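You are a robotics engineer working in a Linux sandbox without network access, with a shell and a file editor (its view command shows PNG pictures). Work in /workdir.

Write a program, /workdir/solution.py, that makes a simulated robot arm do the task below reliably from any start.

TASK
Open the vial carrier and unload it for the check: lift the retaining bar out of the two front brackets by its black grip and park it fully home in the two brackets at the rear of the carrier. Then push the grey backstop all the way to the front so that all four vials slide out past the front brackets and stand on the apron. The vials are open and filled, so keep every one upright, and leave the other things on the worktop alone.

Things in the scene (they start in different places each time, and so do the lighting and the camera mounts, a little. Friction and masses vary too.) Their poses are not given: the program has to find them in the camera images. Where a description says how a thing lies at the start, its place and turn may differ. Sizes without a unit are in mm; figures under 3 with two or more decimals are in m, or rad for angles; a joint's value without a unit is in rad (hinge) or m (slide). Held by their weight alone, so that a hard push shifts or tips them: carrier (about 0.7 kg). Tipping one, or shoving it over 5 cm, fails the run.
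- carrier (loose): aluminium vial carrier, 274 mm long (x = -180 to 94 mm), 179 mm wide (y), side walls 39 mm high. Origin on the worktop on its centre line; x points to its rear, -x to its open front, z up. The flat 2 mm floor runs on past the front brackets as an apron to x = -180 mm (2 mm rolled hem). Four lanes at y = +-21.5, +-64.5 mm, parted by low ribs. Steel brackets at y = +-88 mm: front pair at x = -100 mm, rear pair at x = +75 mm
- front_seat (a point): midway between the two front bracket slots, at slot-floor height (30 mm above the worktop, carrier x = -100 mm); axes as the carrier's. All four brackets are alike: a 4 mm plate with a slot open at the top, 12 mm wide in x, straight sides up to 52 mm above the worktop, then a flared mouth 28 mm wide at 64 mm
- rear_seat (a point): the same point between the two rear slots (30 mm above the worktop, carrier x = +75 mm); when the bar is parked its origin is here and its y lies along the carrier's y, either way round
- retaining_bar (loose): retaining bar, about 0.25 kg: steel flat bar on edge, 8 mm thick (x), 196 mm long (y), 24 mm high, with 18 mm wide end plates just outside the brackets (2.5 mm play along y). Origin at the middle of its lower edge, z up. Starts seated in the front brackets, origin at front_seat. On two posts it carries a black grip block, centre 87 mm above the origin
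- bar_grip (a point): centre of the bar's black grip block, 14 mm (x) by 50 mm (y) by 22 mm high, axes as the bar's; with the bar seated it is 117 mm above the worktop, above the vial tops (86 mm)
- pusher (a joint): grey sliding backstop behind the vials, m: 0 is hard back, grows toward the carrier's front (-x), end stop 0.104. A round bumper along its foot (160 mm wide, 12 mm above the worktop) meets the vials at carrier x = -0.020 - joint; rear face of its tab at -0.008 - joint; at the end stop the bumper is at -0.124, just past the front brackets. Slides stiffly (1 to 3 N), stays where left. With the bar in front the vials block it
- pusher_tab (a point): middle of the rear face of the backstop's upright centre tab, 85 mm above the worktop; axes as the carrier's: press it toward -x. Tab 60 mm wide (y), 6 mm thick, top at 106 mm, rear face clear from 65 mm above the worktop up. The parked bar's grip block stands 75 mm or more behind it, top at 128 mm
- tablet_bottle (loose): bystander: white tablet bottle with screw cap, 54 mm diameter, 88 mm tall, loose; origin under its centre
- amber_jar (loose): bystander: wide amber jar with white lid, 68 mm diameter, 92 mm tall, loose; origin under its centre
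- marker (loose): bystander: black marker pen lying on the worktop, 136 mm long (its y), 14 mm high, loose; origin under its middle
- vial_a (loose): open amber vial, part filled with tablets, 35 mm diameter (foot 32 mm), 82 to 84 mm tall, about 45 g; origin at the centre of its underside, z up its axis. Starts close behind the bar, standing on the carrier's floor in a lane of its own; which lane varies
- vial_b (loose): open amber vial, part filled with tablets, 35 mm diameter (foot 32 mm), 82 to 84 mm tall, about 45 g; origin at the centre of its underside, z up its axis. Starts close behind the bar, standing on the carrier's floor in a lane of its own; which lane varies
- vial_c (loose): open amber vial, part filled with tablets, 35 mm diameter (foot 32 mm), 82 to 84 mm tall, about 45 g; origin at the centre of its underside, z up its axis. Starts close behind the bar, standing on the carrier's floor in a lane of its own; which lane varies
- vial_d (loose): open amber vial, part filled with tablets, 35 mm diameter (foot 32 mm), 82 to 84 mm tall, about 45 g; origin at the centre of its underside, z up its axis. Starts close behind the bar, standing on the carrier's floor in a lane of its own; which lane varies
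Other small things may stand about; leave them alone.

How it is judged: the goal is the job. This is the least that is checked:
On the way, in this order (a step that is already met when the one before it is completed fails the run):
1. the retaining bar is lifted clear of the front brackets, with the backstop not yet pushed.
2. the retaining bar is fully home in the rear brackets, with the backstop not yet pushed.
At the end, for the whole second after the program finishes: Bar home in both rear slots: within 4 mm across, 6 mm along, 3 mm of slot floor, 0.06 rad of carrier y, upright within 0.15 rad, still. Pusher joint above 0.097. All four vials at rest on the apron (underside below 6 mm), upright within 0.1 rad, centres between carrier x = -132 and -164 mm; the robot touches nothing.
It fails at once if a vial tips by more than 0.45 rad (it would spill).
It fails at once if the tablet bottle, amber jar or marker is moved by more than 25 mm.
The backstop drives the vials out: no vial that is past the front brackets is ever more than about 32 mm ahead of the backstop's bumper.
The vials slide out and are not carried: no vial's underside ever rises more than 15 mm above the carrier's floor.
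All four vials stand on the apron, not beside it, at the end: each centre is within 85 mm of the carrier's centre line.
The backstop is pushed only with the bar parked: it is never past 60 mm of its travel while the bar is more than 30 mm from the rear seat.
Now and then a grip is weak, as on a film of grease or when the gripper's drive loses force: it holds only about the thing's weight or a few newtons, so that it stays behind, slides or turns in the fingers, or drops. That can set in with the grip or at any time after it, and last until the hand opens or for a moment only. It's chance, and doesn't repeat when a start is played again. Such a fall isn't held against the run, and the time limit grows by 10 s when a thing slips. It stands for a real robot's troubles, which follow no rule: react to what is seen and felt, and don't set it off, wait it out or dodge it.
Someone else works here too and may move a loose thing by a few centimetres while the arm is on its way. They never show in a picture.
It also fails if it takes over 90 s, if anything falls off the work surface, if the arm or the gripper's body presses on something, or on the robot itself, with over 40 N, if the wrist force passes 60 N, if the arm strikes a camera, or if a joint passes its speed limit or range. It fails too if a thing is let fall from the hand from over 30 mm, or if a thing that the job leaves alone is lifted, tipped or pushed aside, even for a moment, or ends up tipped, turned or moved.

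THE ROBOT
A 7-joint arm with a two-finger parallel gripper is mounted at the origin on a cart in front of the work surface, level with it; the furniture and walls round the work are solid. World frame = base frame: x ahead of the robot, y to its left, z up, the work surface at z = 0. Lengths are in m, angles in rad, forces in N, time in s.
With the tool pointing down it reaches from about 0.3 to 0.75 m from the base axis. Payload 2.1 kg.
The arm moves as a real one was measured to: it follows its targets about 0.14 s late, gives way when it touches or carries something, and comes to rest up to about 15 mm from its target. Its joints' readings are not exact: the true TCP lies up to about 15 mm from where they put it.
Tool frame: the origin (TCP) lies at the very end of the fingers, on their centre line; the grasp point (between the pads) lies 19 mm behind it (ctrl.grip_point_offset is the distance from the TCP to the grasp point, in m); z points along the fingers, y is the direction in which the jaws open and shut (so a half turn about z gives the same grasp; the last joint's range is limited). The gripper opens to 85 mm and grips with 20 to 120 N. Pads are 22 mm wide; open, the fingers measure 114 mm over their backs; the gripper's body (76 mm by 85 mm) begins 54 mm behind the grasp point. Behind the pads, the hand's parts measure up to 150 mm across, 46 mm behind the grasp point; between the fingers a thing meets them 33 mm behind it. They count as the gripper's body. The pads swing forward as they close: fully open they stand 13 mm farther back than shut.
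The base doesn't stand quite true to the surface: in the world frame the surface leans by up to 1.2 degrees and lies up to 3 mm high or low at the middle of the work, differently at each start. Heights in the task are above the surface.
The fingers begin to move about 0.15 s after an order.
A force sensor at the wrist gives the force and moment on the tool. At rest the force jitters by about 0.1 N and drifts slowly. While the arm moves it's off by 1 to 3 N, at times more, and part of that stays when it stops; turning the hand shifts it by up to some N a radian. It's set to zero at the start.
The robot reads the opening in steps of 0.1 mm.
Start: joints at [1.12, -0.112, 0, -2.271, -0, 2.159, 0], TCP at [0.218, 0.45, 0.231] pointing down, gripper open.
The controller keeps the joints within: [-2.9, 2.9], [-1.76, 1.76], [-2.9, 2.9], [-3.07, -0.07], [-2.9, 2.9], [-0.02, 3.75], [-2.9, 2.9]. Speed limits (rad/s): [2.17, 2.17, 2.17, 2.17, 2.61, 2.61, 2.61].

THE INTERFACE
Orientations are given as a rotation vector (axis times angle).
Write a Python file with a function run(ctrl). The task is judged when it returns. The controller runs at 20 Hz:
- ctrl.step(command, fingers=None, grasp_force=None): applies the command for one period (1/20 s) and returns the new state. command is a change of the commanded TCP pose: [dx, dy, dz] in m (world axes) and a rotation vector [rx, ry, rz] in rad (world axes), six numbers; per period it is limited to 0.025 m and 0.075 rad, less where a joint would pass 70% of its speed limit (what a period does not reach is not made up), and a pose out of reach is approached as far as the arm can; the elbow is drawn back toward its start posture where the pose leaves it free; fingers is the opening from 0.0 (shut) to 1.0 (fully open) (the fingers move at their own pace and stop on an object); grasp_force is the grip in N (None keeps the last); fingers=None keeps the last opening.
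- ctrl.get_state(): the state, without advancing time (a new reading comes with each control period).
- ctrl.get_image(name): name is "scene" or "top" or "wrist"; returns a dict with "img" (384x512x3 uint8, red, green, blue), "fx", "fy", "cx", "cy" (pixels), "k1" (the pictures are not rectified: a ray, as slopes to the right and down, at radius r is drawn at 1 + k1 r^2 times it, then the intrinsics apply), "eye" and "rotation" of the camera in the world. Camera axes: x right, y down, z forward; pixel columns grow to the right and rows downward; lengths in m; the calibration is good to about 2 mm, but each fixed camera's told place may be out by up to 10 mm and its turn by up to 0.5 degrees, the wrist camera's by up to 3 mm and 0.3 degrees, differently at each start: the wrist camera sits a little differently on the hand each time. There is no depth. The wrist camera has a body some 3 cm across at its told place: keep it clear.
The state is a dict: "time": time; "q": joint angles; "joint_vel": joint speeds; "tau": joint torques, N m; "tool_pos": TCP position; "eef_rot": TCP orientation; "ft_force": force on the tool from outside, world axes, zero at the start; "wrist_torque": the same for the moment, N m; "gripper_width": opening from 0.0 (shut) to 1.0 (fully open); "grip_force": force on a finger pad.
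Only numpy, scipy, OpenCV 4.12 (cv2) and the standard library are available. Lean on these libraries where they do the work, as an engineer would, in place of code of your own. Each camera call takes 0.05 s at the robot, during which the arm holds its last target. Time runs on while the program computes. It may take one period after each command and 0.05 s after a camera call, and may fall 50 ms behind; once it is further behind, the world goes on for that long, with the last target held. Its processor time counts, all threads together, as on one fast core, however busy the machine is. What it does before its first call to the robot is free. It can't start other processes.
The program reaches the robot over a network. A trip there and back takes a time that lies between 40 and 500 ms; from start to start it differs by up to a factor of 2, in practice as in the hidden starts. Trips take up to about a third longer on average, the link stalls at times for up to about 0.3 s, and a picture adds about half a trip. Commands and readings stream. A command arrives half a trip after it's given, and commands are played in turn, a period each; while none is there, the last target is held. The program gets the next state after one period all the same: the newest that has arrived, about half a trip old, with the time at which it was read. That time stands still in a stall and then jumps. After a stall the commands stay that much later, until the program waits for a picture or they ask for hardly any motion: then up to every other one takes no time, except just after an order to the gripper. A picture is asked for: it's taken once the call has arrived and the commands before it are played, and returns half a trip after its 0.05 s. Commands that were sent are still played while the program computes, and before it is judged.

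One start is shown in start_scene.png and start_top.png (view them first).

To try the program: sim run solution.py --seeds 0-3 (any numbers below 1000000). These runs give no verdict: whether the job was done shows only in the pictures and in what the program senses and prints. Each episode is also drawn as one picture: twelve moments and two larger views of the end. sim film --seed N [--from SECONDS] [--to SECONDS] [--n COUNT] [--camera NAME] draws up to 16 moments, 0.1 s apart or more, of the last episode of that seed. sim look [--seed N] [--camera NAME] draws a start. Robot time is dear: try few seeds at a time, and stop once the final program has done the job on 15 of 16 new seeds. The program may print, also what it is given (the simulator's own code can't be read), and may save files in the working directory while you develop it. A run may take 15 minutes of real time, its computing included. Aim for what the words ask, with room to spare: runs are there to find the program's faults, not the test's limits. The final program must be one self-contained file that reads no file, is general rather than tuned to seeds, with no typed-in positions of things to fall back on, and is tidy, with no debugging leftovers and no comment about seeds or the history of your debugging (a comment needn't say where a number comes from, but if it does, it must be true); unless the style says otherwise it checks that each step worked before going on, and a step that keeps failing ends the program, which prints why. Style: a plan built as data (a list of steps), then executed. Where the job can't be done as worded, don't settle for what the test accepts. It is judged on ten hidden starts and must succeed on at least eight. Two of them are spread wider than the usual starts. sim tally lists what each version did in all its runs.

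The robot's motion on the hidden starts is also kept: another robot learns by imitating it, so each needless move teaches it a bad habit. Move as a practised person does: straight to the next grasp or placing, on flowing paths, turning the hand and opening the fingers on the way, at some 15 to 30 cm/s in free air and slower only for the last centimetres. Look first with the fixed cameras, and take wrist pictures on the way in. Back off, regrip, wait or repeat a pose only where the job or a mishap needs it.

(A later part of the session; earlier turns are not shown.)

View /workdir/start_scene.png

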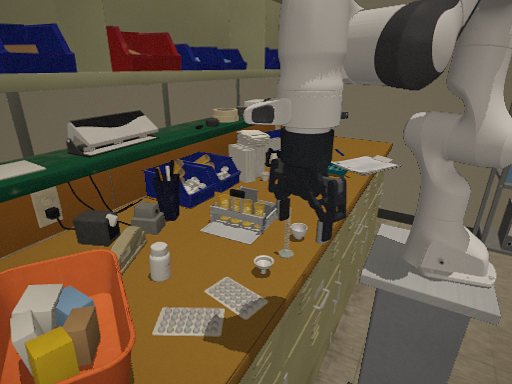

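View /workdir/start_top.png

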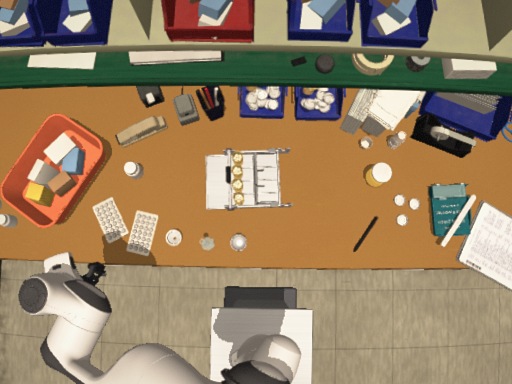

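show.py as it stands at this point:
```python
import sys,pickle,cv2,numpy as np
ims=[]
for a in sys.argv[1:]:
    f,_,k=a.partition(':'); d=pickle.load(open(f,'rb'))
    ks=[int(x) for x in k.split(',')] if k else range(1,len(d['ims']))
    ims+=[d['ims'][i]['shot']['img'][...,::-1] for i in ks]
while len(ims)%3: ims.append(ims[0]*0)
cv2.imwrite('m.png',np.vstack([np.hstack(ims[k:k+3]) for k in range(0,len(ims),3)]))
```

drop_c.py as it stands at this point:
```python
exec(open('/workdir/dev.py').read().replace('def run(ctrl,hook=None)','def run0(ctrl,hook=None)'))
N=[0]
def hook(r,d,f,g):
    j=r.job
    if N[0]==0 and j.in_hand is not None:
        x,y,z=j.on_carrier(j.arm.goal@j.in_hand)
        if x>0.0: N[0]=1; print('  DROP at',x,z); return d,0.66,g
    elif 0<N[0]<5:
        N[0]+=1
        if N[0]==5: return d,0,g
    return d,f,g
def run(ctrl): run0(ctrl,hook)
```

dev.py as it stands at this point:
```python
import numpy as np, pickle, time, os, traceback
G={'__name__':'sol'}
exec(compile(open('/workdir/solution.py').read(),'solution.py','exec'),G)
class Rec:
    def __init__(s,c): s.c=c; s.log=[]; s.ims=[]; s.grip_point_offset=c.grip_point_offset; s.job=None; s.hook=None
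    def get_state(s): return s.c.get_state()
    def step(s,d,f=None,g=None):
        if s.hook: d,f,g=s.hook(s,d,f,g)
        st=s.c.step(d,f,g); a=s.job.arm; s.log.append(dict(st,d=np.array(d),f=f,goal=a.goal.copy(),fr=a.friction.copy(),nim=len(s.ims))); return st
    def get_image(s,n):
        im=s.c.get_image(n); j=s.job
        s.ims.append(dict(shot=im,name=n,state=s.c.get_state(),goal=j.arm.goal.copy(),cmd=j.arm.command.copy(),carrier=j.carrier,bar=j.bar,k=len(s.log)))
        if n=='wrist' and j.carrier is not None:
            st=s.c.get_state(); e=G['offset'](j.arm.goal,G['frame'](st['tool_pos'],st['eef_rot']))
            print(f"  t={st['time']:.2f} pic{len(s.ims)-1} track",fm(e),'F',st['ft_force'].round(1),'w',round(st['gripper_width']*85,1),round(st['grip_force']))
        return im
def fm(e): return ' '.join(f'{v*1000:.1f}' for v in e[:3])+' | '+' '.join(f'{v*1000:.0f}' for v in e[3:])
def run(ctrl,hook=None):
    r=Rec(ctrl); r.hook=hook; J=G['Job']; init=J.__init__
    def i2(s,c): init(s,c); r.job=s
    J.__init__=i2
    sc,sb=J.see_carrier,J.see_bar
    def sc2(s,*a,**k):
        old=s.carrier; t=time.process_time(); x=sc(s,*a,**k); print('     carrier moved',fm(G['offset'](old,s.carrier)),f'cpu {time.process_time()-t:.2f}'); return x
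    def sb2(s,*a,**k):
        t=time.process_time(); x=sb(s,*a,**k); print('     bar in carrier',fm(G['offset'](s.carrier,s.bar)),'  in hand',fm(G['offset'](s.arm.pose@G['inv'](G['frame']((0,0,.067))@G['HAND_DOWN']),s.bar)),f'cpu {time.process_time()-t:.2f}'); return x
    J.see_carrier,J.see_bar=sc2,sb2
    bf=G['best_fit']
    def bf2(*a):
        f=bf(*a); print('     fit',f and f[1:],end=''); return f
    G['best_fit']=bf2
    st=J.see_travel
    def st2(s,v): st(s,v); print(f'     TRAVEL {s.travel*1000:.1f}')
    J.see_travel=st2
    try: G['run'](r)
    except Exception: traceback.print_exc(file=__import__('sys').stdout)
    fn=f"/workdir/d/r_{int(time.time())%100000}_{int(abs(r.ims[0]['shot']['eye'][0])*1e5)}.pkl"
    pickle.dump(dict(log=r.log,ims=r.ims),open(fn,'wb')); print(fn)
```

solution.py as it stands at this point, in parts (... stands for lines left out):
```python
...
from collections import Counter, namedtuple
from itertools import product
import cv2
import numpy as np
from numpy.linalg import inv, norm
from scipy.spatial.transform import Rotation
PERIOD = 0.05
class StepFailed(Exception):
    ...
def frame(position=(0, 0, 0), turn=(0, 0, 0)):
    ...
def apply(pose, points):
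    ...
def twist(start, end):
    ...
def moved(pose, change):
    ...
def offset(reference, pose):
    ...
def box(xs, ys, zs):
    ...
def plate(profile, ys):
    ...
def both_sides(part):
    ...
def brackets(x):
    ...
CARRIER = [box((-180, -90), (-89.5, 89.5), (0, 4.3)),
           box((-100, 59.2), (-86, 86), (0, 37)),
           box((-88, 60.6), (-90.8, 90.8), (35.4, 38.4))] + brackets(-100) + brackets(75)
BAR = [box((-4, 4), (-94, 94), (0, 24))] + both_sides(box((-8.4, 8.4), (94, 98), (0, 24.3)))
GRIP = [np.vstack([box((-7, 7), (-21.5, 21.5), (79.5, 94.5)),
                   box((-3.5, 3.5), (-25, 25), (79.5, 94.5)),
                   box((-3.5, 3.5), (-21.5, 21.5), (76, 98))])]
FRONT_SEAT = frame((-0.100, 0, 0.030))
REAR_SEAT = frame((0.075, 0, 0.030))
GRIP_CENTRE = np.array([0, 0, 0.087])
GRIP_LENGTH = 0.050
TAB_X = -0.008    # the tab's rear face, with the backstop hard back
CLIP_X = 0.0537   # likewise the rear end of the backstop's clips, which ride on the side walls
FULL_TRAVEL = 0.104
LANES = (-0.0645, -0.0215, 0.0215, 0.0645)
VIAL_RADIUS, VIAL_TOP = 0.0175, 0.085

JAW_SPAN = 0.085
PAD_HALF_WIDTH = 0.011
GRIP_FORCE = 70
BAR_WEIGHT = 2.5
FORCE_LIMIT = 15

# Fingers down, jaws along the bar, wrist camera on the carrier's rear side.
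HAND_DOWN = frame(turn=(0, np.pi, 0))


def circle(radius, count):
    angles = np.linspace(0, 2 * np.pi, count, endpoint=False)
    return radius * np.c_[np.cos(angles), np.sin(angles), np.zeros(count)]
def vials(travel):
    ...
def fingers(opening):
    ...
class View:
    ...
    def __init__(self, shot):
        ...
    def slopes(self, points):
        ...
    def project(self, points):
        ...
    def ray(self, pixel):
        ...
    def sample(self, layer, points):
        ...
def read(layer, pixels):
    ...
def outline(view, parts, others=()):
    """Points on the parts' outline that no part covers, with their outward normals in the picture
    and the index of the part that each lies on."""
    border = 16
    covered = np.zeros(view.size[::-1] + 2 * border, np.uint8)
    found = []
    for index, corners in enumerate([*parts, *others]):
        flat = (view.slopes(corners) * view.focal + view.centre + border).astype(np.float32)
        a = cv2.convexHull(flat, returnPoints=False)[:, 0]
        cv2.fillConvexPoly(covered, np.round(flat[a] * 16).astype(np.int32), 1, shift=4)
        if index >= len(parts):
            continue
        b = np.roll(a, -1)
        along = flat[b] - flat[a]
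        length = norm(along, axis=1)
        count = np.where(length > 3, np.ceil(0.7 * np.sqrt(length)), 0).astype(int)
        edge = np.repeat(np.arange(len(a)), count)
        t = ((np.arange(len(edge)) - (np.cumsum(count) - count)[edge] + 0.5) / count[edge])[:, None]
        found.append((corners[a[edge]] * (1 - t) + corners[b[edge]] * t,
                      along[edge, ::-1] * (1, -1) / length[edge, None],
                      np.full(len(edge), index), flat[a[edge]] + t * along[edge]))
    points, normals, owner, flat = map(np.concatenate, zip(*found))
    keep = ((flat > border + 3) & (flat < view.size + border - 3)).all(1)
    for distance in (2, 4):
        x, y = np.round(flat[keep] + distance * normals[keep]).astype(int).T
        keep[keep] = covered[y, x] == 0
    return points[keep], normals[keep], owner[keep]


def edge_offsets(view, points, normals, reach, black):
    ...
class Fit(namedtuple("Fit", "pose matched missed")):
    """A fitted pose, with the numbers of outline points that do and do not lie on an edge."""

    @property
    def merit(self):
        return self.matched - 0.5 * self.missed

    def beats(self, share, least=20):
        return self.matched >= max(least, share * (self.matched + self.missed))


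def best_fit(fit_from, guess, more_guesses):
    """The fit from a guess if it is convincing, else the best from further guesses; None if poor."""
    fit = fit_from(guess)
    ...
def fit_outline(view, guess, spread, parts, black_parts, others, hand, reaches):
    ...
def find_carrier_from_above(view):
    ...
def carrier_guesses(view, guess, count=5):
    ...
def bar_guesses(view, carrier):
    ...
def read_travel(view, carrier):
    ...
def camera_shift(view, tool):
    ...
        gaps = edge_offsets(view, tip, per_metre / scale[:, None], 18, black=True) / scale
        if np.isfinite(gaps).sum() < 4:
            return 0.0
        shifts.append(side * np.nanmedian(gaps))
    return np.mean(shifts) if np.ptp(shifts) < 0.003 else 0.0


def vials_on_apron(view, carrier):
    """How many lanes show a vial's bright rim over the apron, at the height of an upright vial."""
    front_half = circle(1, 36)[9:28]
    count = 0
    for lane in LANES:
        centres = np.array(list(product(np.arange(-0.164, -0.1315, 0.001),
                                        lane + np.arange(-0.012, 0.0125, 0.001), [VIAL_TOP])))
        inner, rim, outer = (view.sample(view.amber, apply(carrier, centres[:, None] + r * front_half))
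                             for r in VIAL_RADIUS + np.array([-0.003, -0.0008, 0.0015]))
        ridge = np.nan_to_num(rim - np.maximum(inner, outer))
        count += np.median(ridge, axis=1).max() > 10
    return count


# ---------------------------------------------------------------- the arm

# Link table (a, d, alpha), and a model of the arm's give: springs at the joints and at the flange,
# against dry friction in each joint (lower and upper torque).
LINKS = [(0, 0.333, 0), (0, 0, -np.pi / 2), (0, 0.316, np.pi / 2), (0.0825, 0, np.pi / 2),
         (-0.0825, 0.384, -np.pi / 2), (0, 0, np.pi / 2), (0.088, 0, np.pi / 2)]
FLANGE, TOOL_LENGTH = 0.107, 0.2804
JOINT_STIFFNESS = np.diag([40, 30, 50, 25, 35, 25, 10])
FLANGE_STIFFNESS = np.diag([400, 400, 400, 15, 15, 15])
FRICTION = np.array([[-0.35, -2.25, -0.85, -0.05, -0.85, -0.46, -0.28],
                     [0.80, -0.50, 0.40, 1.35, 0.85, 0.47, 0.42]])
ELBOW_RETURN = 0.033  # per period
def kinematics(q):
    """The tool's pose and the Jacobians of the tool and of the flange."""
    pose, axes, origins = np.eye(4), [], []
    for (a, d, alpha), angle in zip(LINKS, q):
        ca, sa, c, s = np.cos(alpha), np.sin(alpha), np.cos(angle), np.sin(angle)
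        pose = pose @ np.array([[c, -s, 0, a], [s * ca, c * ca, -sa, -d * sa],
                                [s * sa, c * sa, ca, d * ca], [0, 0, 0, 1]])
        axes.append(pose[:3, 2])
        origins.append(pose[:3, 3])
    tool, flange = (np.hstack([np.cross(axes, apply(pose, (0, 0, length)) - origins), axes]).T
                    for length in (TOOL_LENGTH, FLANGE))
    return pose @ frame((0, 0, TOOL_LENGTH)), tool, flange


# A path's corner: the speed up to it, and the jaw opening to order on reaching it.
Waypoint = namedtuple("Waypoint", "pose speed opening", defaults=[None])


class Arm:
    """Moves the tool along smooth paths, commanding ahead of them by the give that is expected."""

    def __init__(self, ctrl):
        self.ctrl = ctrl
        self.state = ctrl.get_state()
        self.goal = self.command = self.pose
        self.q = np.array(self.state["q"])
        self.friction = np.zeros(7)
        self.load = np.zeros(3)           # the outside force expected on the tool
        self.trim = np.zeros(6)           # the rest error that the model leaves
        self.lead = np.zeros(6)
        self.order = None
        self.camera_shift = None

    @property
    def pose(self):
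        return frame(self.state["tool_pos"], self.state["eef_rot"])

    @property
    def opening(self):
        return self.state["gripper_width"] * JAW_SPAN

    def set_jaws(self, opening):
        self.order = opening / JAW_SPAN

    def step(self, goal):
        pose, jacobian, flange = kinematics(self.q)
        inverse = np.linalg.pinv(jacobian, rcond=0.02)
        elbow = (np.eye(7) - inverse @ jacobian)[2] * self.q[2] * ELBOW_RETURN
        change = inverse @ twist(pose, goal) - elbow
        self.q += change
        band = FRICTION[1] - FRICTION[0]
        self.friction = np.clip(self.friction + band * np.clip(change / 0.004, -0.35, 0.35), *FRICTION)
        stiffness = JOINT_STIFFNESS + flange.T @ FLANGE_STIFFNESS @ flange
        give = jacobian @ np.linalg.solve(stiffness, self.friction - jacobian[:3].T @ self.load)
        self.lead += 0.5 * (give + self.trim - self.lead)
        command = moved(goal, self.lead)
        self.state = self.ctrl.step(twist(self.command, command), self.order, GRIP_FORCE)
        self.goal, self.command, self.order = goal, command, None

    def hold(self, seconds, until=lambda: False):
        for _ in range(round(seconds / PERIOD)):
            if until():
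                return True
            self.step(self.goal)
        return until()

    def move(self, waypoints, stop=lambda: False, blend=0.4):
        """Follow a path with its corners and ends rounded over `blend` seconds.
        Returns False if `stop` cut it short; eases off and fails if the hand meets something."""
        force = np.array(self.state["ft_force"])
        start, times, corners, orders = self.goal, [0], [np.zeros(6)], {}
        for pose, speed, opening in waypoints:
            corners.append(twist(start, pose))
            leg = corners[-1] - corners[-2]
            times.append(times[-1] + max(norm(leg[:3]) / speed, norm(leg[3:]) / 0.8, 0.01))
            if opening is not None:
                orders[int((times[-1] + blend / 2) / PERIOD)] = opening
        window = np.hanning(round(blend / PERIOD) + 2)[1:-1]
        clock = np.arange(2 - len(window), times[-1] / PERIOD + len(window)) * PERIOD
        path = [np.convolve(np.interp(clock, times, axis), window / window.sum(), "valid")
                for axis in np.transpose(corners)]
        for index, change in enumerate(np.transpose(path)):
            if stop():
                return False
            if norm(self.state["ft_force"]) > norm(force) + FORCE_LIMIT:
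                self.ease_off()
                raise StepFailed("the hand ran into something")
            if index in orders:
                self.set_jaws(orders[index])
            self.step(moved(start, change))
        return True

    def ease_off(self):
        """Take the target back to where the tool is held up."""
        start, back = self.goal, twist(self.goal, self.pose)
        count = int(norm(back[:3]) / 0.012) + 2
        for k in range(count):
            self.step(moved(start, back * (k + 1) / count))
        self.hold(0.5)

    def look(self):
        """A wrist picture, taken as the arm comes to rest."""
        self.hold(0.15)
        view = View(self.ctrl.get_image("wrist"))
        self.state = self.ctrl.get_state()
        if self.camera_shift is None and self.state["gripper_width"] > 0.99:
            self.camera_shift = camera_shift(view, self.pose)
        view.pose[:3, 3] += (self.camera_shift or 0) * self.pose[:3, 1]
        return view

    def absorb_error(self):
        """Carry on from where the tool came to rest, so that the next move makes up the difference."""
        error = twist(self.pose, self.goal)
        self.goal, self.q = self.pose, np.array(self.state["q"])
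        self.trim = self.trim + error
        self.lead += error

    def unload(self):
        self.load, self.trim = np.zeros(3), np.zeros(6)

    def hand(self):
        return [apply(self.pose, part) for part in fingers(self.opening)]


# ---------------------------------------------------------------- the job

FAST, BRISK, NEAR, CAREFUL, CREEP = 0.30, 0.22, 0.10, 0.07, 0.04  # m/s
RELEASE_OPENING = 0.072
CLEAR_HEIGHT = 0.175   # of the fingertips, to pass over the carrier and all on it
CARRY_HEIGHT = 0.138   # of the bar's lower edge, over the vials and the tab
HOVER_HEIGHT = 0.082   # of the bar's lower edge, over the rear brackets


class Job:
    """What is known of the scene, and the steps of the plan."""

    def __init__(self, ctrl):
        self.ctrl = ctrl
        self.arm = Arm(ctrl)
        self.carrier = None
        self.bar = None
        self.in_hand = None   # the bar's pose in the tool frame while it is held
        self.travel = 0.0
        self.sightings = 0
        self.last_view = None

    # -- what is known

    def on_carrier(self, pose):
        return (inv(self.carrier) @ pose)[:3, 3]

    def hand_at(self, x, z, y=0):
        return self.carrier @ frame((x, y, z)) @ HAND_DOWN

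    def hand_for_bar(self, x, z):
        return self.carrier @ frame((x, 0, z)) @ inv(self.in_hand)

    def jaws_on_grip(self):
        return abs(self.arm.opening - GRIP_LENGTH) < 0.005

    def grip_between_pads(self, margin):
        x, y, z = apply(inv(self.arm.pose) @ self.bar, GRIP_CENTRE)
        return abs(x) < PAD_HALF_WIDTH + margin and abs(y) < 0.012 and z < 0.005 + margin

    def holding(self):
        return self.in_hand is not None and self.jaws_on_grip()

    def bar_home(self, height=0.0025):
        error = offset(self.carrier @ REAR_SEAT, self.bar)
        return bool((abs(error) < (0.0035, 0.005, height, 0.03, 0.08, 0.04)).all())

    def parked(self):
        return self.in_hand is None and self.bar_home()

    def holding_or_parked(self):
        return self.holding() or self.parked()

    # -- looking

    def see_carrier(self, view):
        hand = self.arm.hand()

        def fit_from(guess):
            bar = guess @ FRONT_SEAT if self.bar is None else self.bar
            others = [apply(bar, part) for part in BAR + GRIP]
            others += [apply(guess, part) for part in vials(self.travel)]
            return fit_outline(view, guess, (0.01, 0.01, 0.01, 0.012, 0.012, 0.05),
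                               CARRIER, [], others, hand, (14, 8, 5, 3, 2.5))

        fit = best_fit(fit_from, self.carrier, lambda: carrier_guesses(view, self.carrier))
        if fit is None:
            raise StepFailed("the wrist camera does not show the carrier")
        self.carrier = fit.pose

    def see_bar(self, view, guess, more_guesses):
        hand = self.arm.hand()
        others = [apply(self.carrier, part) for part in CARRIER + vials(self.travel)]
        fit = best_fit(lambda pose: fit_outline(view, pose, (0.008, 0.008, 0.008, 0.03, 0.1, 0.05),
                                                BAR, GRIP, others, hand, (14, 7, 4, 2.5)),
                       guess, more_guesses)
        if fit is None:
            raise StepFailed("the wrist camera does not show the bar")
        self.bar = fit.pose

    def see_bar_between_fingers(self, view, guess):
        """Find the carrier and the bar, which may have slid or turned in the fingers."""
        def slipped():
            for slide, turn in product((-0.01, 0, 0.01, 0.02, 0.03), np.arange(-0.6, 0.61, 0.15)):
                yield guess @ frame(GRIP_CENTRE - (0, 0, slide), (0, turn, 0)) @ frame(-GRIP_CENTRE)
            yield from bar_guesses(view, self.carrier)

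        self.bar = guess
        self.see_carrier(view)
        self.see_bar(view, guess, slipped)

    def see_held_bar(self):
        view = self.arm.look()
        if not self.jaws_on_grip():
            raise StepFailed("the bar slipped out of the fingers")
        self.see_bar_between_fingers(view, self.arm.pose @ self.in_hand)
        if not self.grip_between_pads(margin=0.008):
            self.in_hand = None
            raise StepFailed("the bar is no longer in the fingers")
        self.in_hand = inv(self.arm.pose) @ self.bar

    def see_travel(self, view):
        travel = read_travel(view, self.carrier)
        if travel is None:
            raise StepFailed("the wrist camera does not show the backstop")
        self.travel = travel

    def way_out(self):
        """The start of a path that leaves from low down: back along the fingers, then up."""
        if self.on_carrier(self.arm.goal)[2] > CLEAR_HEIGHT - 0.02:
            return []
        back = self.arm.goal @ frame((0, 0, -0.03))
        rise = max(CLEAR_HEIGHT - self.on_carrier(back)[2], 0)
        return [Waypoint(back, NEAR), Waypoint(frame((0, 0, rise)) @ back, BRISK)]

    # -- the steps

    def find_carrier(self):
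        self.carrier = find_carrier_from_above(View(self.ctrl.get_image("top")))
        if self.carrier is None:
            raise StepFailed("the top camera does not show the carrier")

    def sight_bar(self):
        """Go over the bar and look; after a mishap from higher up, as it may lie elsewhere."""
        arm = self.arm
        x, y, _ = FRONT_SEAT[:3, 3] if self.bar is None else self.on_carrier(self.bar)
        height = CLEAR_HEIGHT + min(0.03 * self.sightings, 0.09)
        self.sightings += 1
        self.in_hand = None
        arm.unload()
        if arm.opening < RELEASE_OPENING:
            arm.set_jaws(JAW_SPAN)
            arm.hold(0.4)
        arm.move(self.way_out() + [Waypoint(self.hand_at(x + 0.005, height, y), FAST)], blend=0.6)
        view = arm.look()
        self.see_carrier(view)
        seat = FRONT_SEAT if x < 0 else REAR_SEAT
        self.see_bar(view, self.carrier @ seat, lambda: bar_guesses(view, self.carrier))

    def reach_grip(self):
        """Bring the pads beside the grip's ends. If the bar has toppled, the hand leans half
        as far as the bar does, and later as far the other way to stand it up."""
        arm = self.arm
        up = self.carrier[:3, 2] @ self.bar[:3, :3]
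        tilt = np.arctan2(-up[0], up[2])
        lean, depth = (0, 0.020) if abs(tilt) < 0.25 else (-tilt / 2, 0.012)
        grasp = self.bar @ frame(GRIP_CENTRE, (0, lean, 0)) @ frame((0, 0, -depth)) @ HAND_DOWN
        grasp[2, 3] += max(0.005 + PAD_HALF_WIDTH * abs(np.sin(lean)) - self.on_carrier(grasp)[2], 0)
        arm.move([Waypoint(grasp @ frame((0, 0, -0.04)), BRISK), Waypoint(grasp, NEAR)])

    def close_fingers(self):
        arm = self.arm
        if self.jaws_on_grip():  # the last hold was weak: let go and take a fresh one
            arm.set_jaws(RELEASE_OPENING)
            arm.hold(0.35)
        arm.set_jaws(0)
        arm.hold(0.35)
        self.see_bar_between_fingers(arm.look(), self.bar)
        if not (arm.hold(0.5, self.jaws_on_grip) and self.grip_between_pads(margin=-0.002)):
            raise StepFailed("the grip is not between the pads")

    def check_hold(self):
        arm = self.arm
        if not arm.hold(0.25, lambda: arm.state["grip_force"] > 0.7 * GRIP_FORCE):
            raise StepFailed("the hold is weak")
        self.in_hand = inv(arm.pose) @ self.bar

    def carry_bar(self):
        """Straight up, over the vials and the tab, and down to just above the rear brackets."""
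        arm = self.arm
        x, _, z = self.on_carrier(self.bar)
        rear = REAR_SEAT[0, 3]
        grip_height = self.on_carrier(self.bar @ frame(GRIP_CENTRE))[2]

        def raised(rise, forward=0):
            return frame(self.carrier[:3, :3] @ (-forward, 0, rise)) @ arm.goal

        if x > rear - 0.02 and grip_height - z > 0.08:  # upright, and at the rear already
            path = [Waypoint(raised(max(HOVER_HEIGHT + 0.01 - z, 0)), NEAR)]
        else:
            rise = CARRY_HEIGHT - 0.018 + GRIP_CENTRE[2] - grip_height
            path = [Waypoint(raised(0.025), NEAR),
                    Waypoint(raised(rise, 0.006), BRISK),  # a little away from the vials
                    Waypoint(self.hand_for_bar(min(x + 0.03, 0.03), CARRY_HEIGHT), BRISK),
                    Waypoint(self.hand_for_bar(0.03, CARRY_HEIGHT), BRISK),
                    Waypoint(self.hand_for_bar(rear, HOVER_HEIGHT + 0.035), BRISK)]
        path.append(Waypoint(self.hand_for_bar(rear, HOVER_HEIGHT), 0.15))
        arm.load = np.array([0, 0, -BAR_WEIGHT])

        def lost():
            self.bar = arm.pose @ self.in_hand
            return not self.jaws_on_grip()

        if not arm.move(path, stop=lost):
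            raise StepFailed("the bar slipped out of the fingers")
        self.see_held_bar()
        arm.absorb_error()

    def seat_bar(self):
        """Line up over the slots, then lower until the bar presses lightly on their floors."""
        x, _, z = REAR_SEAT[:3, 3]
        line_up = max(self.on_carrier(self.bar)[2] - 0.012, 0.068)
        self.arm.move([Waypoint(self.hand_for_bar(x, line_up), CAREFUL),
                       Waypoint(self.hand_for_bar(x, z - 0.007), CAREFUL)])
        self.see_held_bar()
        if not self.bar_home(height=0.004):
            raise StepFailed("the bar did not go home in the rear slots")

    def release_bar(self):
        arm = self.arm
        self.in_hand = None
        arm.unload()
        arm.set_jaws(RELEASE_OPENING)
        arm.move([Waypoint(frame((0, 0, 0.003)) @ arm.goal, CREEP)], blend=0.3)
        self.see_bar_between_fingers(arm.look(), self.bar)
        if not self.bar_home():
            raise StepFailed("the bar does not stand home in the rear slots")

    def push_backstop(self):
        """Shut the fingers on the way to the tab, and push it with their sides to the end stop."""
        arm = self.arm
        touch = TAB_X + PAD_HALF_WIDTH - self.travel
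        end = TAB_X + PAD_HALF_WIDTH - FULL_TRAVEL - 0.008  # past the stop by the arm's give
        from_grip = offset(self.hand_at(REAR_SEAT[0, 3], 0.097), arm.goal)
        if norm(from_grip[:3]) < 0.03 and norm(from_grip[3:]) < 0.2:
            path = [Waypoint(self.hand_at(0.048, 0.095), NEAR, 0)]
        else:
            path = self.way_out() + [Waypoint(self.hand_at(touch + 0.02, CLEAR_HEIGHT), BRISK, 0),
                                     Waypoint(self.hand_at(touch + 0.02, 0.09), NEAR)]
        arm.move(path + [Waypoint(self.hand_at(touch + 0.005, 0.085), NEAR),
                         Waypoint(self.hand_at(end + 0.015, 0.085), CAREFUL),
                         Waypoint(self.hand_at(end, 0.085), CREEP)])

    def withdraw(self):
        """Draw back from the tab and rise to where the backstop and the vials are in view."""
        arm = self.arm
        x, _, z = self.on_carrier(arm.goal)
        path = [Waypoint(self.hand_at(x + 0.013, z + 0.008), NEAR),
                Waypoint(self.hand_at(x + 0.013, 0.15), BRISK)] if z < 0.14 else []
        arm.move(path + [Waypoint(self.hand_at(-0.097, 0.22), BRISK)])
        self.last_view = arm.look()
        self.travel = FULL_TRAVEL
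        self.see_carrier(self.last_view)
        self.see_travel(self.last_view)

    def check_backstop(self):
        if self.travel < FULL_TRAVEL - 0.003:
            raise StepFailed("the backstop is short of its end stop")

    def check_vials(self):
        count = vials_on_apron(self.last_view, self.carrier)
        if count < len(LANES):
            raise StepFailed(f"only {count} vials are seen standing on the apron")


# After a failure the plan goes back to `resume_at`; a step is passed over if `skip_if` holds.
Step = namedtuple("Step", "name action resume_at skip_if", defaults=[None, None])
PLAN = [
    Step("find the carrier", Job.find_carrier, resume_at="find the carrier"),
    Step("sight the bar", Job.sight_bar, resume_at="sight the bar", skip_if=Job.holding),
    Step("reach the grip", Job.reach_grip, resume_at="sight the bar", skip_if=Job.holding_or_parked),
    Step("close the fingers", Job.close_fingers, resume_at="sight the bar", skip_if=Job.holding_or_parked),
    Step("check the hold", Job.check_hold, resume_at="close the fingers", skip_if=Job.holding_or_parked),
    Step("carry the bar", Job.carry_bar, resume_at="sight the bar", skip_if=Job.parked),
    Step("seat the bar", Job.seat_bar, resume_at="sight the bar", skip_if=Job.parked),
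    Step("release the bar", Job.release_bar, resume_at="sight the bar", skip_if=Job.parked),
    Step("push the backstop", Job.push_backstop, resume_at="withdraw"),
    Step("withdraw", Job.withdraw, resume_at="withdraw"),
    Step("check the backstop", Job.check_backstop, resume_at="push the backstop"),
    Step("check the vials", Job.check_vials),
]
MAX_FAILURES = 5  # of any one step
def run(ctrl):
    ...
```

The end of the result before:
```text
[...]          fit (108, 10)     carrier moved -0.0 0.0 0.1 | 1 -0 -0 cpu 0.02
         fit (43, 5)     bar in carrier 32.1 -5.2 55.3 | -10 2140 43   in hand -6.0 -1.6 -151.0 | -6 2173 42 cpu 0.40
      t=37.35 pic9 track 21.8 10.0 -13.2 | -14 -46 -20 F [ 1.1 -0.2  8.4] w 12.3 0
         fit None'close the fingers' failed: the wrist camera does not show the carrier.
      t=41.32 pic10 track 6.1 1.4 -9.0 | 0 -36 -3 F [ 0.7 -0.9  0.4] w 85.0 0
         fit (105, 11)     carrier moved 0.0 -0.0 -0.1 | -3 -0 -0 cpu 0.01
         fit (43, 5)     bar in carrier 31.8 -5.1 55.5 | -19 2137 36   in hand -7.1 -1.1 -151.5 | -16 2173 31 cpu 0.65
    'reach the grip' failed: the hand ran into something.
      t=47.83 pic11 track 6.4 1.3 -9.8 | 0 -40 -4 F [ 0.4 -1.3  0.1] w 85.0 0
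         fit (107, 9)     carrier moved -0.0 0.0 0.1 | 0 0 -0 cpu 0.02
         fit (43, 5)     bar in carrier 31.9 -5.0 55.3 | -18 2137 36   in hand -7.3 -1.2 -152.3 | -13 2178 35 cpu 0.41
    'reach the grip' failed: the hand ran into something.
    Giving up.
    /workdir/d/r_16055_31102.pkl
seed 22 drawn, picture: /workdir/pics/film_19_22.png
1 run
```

```bash
cd /workdir; python3 show.py d/r_15958_32404.pkl:3,4,5,8,9,10 d/r_16055_31102.pkl:3,4,6; sim film --seed 21 --from 6.2 --to 7.4 --n 12 --camera wrist; sim film --seed 22 --from 6.6 --to 13 --n 16
```

View /workdir/m.png

```text
picture: /workdir/pics/part_0_21.png
picture: /workdir/pics/part_1_22.png
```

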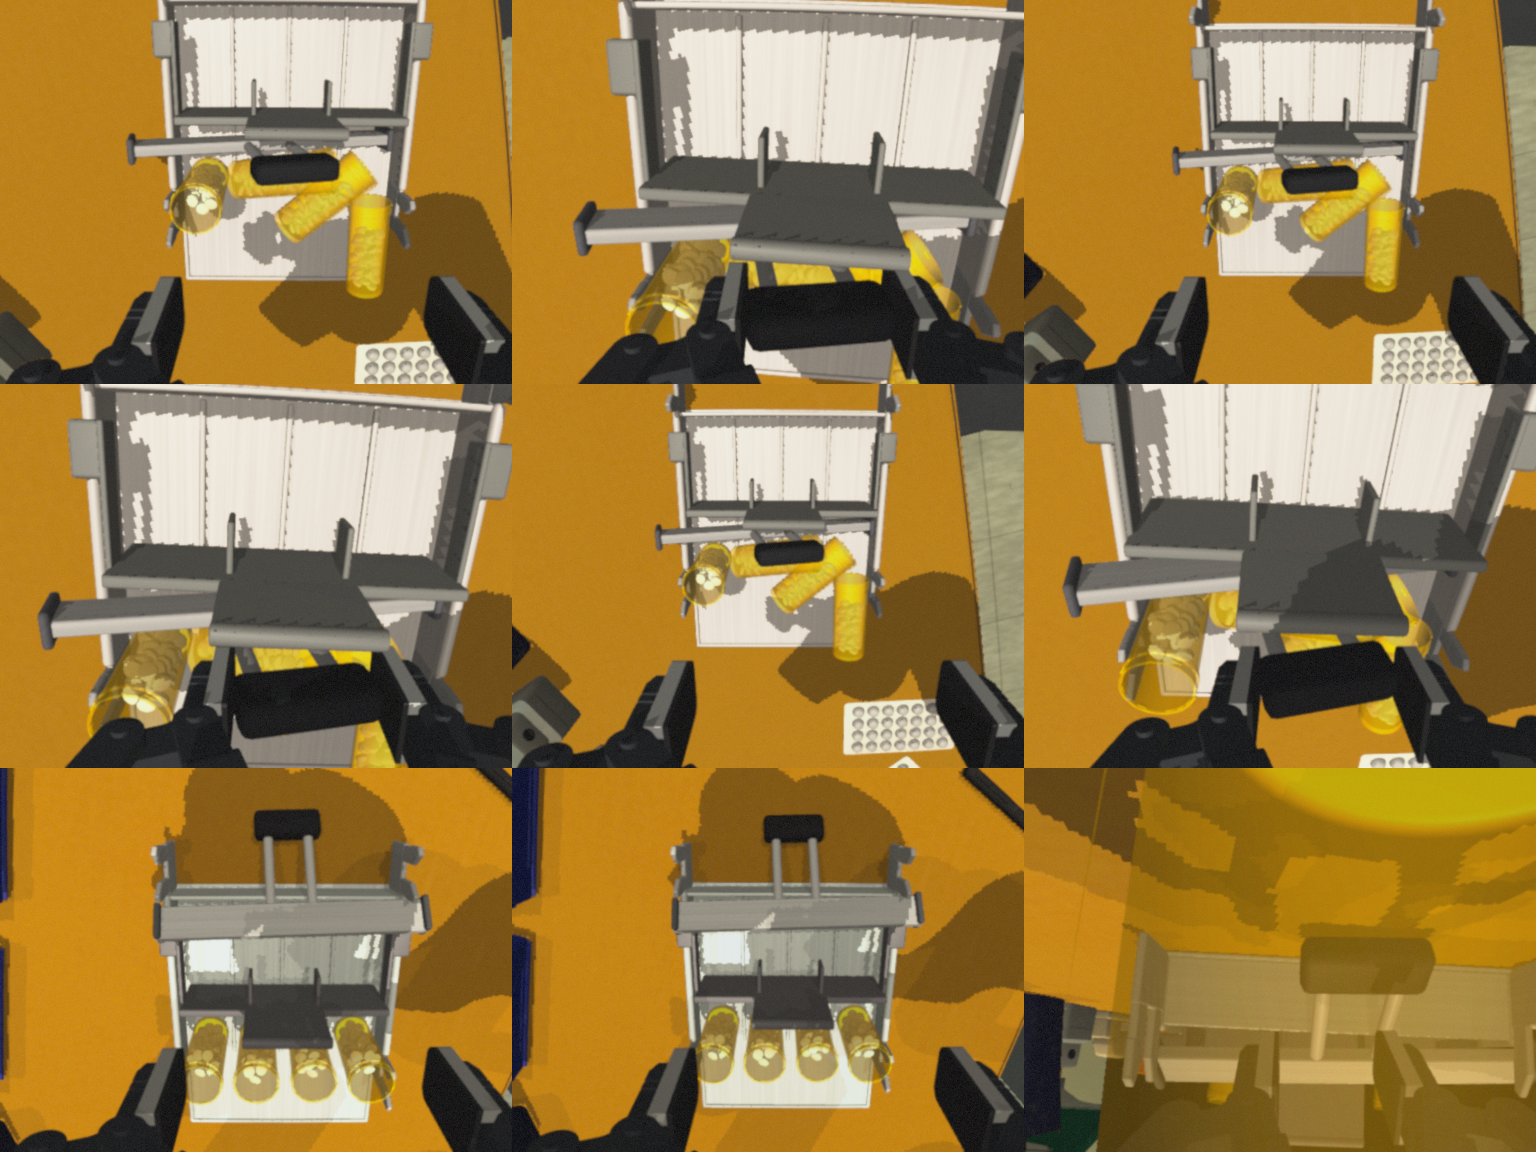

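```bash
cd /workdir; cat > sq.py <<'E'
import numpy as np
G={'__name__':'sol'}
exec(open('/workdir/solution.py').read(),G)
def run(ctrl):
    j=G['Job'](ctrl); j.find_carrier(); j.sight_bar(); j.reach_grip()
    def hold(w,F,n=16):
        for i in range(n): s=ctrl.step(np.zeros(6),w/85,F)
        print(w,F,round(s['gripper_width']*85,2),round(s['grip_force'],2))
    hold(0,20,24); 
    for w in (44,47,48,48.5,49,49.3,49.6,49.9,50.2): hold(w,20)
    hold(49,20); hold(0,5)
E
sim run sq.py --seeds 23
```

```text
seed 23: ran (15.5 s)
  peaks (forces smoothed over 0.04 s; joint_speed as a share of its limit): {'wrist_N': 3.81, 'joint_speed': 0.3}
  printed:
    0 20 49.36 25.01
    44 20 49.36 24.99
    47 20 49.36 25.01
    48 20 49.36 25.02
    48.5 20 49.36 24.99
    49 20 49.36 25.0
    49.3 20 49.36 23.09
    49.6 20 49.63 8.39
    49.9 20 49.91 0.36
    50.2 20 50.18 0.18
    49 20 49.36 20.81
    0 5 49.36 20.82
seed 23 drawn, picture: /workdir/pics/film_20_23.png
1 run
```

```bash
cd /workdir; python3 - <<'E'
s=open('solution.py').read()
def rep(a,b):
    global s
    assert s.count(a)==1,a
    s=s.replace(a,b)
def between(a,b,new):
    global s
    i=s.index(a); j=s.index(b,i); s=s[:i]+new+s[j:]
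rep("np.ceil(0.7 * np.sqrt(length))","np.ceil(np.sqrt(length))")
rep('''    def beats(self, share, least=20):
        return self.matched >= max(least, share * (self.matched + self.missed))''','''    def beats(self, share):
        return self.matched >= max(18, share * (self.matched + self.missed))''')
between("def vials_on_apron","# ---------------------------------------------------------------- the arm",'''def count_vials(view, carrier, x_min, x_max):
    """How many lanes show a vial's bright rim within a range of x, at an upright vial's height."""
    ring = circle(1, 36)
    count = 0
    for lane in LANES:
        centres = np.array(list(product(np.arange(x_min, x_max, 0.001),
                                        lane + np.arange(-0.012, 0.0125, 0.001), [VIAL_TOP])))
        inner, rim, outer = (view.sample(view.amber, apply(carrier, centres[:, None] + radius * ring))
                             for radius in VIAL_RADIUS + np.array([-0.003, -0.0008, 0.0015]))
        ridge = np.nan_to_num(rim - np.maximum(inner, outer))
        count += (ridge > 12).mean(1).max() > 0.45
    return count


''')
rep("count = vials_on_apron(self.last_view, self.carrier)","count = count_vials(self.last_view, self.carrier, -0.164, -0.132)")
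rep("count = int(norm(back[:3]) / 0.012) + 2","count = int(max(norm(back[:3]) / 0.012, norm(back[3:]) / 0.035)) + 2")
rep("norm(leg[3:]) / 0.8","norm(leg[3:]) / 0.7")
rep('''    def unload(self):''','''    def recover_lost_motion(self):
        """What the arm's speed limits cut from a command is not made up: take a large rest error
        in free air as such a loss."""
        error = twist(self.pose, self.goal)
        if norm(error[:3]) > 0.007 or norm(error[3:]) > 0.018:
            self.command = moved(self.command, -error)
            self.goal, self.q = self.pose, np.array(self.state["q"])

    def squeeze_lightly(self, force):
        """Ease a closed grip to a force below the gripper's range, by way of the jaws' opening."""
        opening = self.opening
        for _ in range(4):
            opening += (self.state["grip_force"] - force) / PAD_STIFFNESS
            self.set_jaws(opening)
            self.hold(0.9)
            if abs(self.state["grip_force"] - force) < 0.3 * force:
                return

    def unload(self):''')
rep("FORCE_LIMIT = 15\n","FORCE_LIMIT = 15\nPAD_STIFFNESS = 60000  # N per m of opening\n")
rep('''        view = arm.look()
        self.see_carrier(view)
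        seat = FRONT_SEAT if x < 0 else REAR_SEAT
        self.see_bar(view, self.carrier @ seat, lambda: bar_guesses(view, self.carrier))
''','''        view = self.last_view = arm.look()
        arm.recover_lost_motion()
        self.see_carrier(view)
        seat = FRONT_SEAT if x < 0 else REAR_SEAT
        self.see_bar(view, self.carrier @ seat, lambda: bar_guesses(view, self.carrier))

    def check_no_spill(self):
        if count_vials(self.last_view, self.carrier, -0.11, -0.055) < 2:
            raise StepFailed("the bar has knocked the vials over")
''')
rep('''    def holding_or_parked(self):''','''    def bar_tilt(self):
        """How far the bar leans about its length, positive toward the carrier's rear."""
        up = self.carrier[:3, 2] @ self.bar[:3, :3]
        return np.arctan2(-up[0], up[2])

    def bar_near_upright(self):
        return abs(self.bar_tilt()) < MAX_LEAN

    def bar_clear_of_vials(self):
        x = self.on_carrier(self.bar)[0]
        return self.holding() or x > -0.03 or abs(x - FRONT_SEAT[0, 3]) < 0.015

    def holding_or_parked(self):''')
rep("HOVER_HEIGHT = 0.082   # of the bar's lower edge, over the rear brackets\n","HOVER_HEIGHT = 0.082   # of the bar's lower edge, over the rear brackets\nMAX_LEAN = 0.75        # that the hand can take out of the bar and still keep clear of things\n")
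between('''        """Bring the pads beside''',"        arm.move([Waypoint(grasp @",'''        """Bring the pads beside the grip's ends, from straight above however the bar leans."""
        arm = self.arm
        depth = 0.020 if abs(self.bar_tilt()) < 0.25 else 0.012
        grasp = self.bar @ frame(GRIP_CENTRE, (0, -self.bar_tilt(), 0)) @ frame((0, 0, -depth)) @ HAND_DOWN
        grasp[2, 3] += max(0.003 - self.on_carrier(grasp)[2], 0)
''')
rep('''    def carry_bar(self):''','''    def stand_bar_up(self):
        """Raise a toppled bar's grip, held so lightly that the bar swings down under it."""
        arm = self.arm
        tilt, start = self.bar_tilt(), self.on_carrier(self.bar @ frame(GRIP_CENTRE))
        arc = [self.on_carrier(self.bar @ frame(turn=(0, angle - tilt, 0)) @ frame(GRIP_CENTRE))
               for angle in np.linspace(tilt, np.sign(tilt) * 0.6, 5)[1:]]
        arc.append(np.r_[arc[-1][:2], max(arc[-1][2], 0.185)])
        arm.squeeze_lightly(4.5)
        arm.move([Waypoint(frame(self.carrier[:3, :3] @ (place - start)) @ arm.goal, NEAR) for place in arc])
        arm.set_jaws(0)
        arm.hold(0.2)
        grip = apply(arm.goal @ self.in_hand, GRIP_CENTRE)
        self.in_hand = inv(arm.goal) @ frame(grip - self.carrier[:3, 3]) @ self.carrier @ frame(-GRIP_CENTRE)
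        self.see_held_bar()
        if not self.bar_near_upright():
            raise StepFailed("the bar does not swing upright")

    def carry_bar(self):''')
rep("np.arange(-0.6, 0.61, 0.15)","np.arange(-0.9, 0.91, 0.15)")
rep('''        self.bar = guess
        self.see_carrier(view)
''','''        self.bar = guess
        self.see_carrier(view, may_be_hidden)
''')
rep("def see_bar_between_fingers(self, view, guess):","def see_bar_between_fingers(self, view, guess, may_be_hidden=False):")
rep("    def see_carrier(self, view):","    def see_carrier(self, view, may_be_hidden=False):")
rep('''        if fit is None:
            raise StepFailed("the wrist camera does not show the carrier")
        self.carrier = fit.pose''','''        if fit is not None:
            self.carrier = fit.pose
        elif not may_be_hidden:
            raise StepFailed("the wrist camera does not show the carrier")''')
rep('''        self.see_bar_between_fingers(arm.look(), self.bar)
        if not (arm.hold''','''        self.see_bar_between_fingers(arm.look(), self.bar, may_be_hidden=True)
        if not (arm.hold''')
rep('''    Step("reach the grip"''','''    Step("check for a spill", Job.check_no_spill, skip_if=Job.bar_clear_of_vials),
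    Step("reach the grip"''')
rep('''    Step("carry the bar"''','''    Step("stand the bar up", Job.stand_bar_up, resume_at="sight the bar", skip_if=Job.bar_near_upright),
    Step("carry the bar"''')
open('solution.py','w').write(s)
d=open('dev.py').read()
d=d.replace("    try: G['run'](r)","""    A=G['Arm']; sq=A.squeeze_lightly
    def sq2(s,f): sq(s,f); print('     squeeze',s.opening,s.state['grip_force'],s.state['time'])
    A.squeeze_lightly=sq2
    try: G['run'](r)""")
open('dev.py','w').write(d)
E
cat > t4.py <<'E'
import pickle,glob
from solution import *
src=open('solution.py').read().replace("        count += (ridge","        print((ridge>12).mean(1).max().round(2),end=' ')\n        count += (ridge")
G={};exec(src,G)
def t(f,k,rng):
    d=pickle.load(open(f,'rb')); I=d['ims'][k]
    class c:
        get_state=lambda:I['state']
    j=Job(c); j.carrier=I['carrier']; j.bar=I['bar']; j.travel=.104 if k==-1 else 0; v=View(I['shot']); j.see_carrier(v)
    print(f,k,G['count_vials'](v,j.carrier,*rng))
for f in sorted(glob.glob('d/r_15[5-8]*')): t(f,1,(-.11,-.055)); t(f,-1,(-.164,-.132))
for k in(3,5,7,9): t('d/r_15958_32404.pkl',k,(-.11,-.055))
for k in(3,5): t('d/r_15709_27696.pkl',k,(-.11,-.055))
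E
python3 t4.py; sim run drop_c.py --seeds 22 > oc.txt; cut -c1-150 oc.txt
```

```text
0.89 0.89 0.75 0.83 d/r_15526_30318.pkl 1 4
0.81 0.75 0.61 0.86 d/r_15526_30318.pkl -1 4
0.89 0.94 0.94 0.83 d/r_15526_32044.pkl 1 4
0.83 0.78 0.81 0.81 d/r_15526_32044.pkl -1 4
0.94 0.92 0.94 0.83 d/r_15528_28233.pkl 1 4
0.75 0.67 0.81 0.83 d/r_15528_28233.pkl -1 4
0.89 0.89 0.81 0.94 d/r_15661_26016.pkl 1 4
0.78 0.69 0.67 0.78 d/r_15661_26016.pkl -1 4
0.92 0.78 0.92 1.0 d/r_15662_30837.pkl 1 4
0.75 0.75 0.67 0.75 d/r_15662_30837.pkl -1 4
0.78 0.97 0.97 0.97 d/r_15663_31610.pkl 1 4
0.75 0.67 0.75 0.78 d/r_15663_31610.pkl -1 4
0.75 0.92 0.92 0.72 d/r_15665_26422.pkl 1 4
0.69 0.53 0.81 0.78 d/r_15665_26422.pkl -1 4
0.86 0.89 0.83 0.97 d/r_15687_26262.pkl 1 4
0.83 0.61 0.61 0.78 d/r_15687_26262.pkl -1 4
0.75 0.97 1.0 0.86 d/r_15709_27696.pkl 1 4
0.69 0.78 0.67 0.67 d/r_15709_27696.pkl -1 4
0.72 0.78 0.83 0.83 d/r_15854_28959.pkl 1 4
0.58 0.5 0.53 0.67 d/r_15854_28959.pkl -1 4
0.19 0.17 0.14 0.92 d/r_15958_32404.pkl 3 1
0.17 0.19 0.17 0.81 d/r_15958_32404.pkl 5 1
0.14 0.17 0.14 0.92 d/r_15958_32404.pkl 7 1
0.17 0.19 0.14 0.86 d/r_15958_32404.pkl 9 1
0.97 0.97 0.86 0.89 d/r_15709_27696.pkl 3 4
0.97 0.97 0.89 0.89 d/r_15709_27696.pkl 5 4
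seed 22: ran (28.43 s, 1.15 s of it while the program computed)
  peaks (forces smoothed over 0.04 s; joint_speed as a share of its limit): {'wrist_N': 9.26, 'joint_speed': 0.42}
  printed:
      t=3.27 pic1 track 0.8 -0.2 -1.0 | -3 -1 -2 F [ 0.8 -0.4  0.1] w 85.0 0
         fit (76, 19)     carrier moved 2.7 7.8 3.0 | 2 -5 19 cpu 0.02
         fit (71, 0)     bar in carrier -100.9 1.0 29.0 | -1 -2 1   in hand -2.6 6.7 -77.5 | -2 -5 18 cpu 0.01
      t=5.31 pic2 track 0.7 -0.2 0.7 | 0 3 1 F [ 1.3 -0.6  1.8] w 48.7 73
         fit (53, 8)     carrier moved -0.2 0.2 -0.4 | -0 -2 1 cpu 0.01
         fit (31, 5)     bar in carrier -100.5 1.1 30.6 | 2 3 -2   in hand 1.1 0.4 1.8 | 3 -2 -1 cpu 0.01
      DROP at 0.007047541303055405 0.1376486312961831
    'carry the bar' failed: the bar slipped out of the fingers.
      t=8.69 pic3 track 2.0 0.6 -1.9 | 0 7 1 F [ 0.9 -0.5  0. ] w 85.0 0
         fit (121, 34)     carrier moved 3.0 -1.9 1.0 | -3 -5 3 cpu 0.02
         fit (67, 7)     bar in carrier 31.6 -4.9 55.8 | -22 2125 34   in hand 4.0 -2.3 -83.0 | -27 2113 33 cpu 0.20
      t=11.34 pic4 track -0.4 1.3 -1.3 | 1 -5 -3 F [ 0.3 -0.5  1. ] w 48.0 72
         fit None     carrier moved 0.0 -0.0 -0.0 | 0 0 -0 cpu 0.15
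         fit (20, 0)     bar in carrier 30.5 -4.0 55.7 | -26 2133 43   in hand -75.3 -0.3 118.8 | -1 2138 10 cpu 0.01
         squeeze 0.04963442622950819 7.100281789898872 15.075
      t=18.10 pic5 track 3.3 1.2 3.4 | 3 9 -2 F [ 0.8 -0.8 -2.5] w 47.3 73
         fit (63, 51)     carrier moved 0.8 -0.2 -0.7 | 1 1 7 cpu 0.15
         fit (90, 6)     bar in carrier 88.1 -2.5 90.6 | 12 -71 26   in hand 11.9 0.4 -18.3 | -1 -80 3 cpu 0.59
      t=19.82 pic6 track 0.2 -0.8 0.2 | 3 -5 0 F [ 0.8 -0.7 -2.8] w 47.3 73
         fit (105, 12)     carrier moved -0.1 0.1 0.0 | 2 2 -1 cpu 0.01
         fit (75, 6)     bar in carrier 74.8 -1.7 83.6 | -5 -8 2   in hand 11.4 -0.4 -16.7 | -2 -82 4 cpu 0.01
      t=21.59 pic7 track 0.5 1.3 -8.6 | -2 1 -0 F [ 0.4 -0.4  3.4] w 47.3 74
         fit (75, 14)     carrier moved -0.1 -0.2 -0.3 | -1 -0 0 cpu 0.01
         fit (72, 3)     bar in carrier 75.4 1.9 30.4 | -2 6 -1   in hand 11.7 -0.1 -18.2 | -7 -77 2 cpu 0.01
      t=22.46 pic8 track 1.5 -0.1 -3.9 | 1 3 -1 F [ 0.8 -0.4 -0. ] w 72.0 0
         fit (73, 14)     carrier moved -0.1 -0.0 0.3 | -1 3 -0 cpu 0.01
         fit (82, 21)     bar in carrier 75.5 2.1 30.1 | -2 -12 -2   in hand 13.2 1.7 -16.7 | -5 -95 0 cpu 0.01
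      t=26.98 pic9 track -2.2 -0.4 -5.1 | -3 -4 2 F [ 0.9 -0.8  0.2] w 0.0 0
         fit (101, 15)     carrier moved -4.4 2.2 1.4 | 3 -0 7 cpu 0.02
         TRAVEL 104.0
    Done: the bar is parked and the vials stand on the apron.
    /workdir/d/r_16320_31102.pkl
seed 22 drawn, picture: /workdir/pics/film_21_22.png
1 run
```

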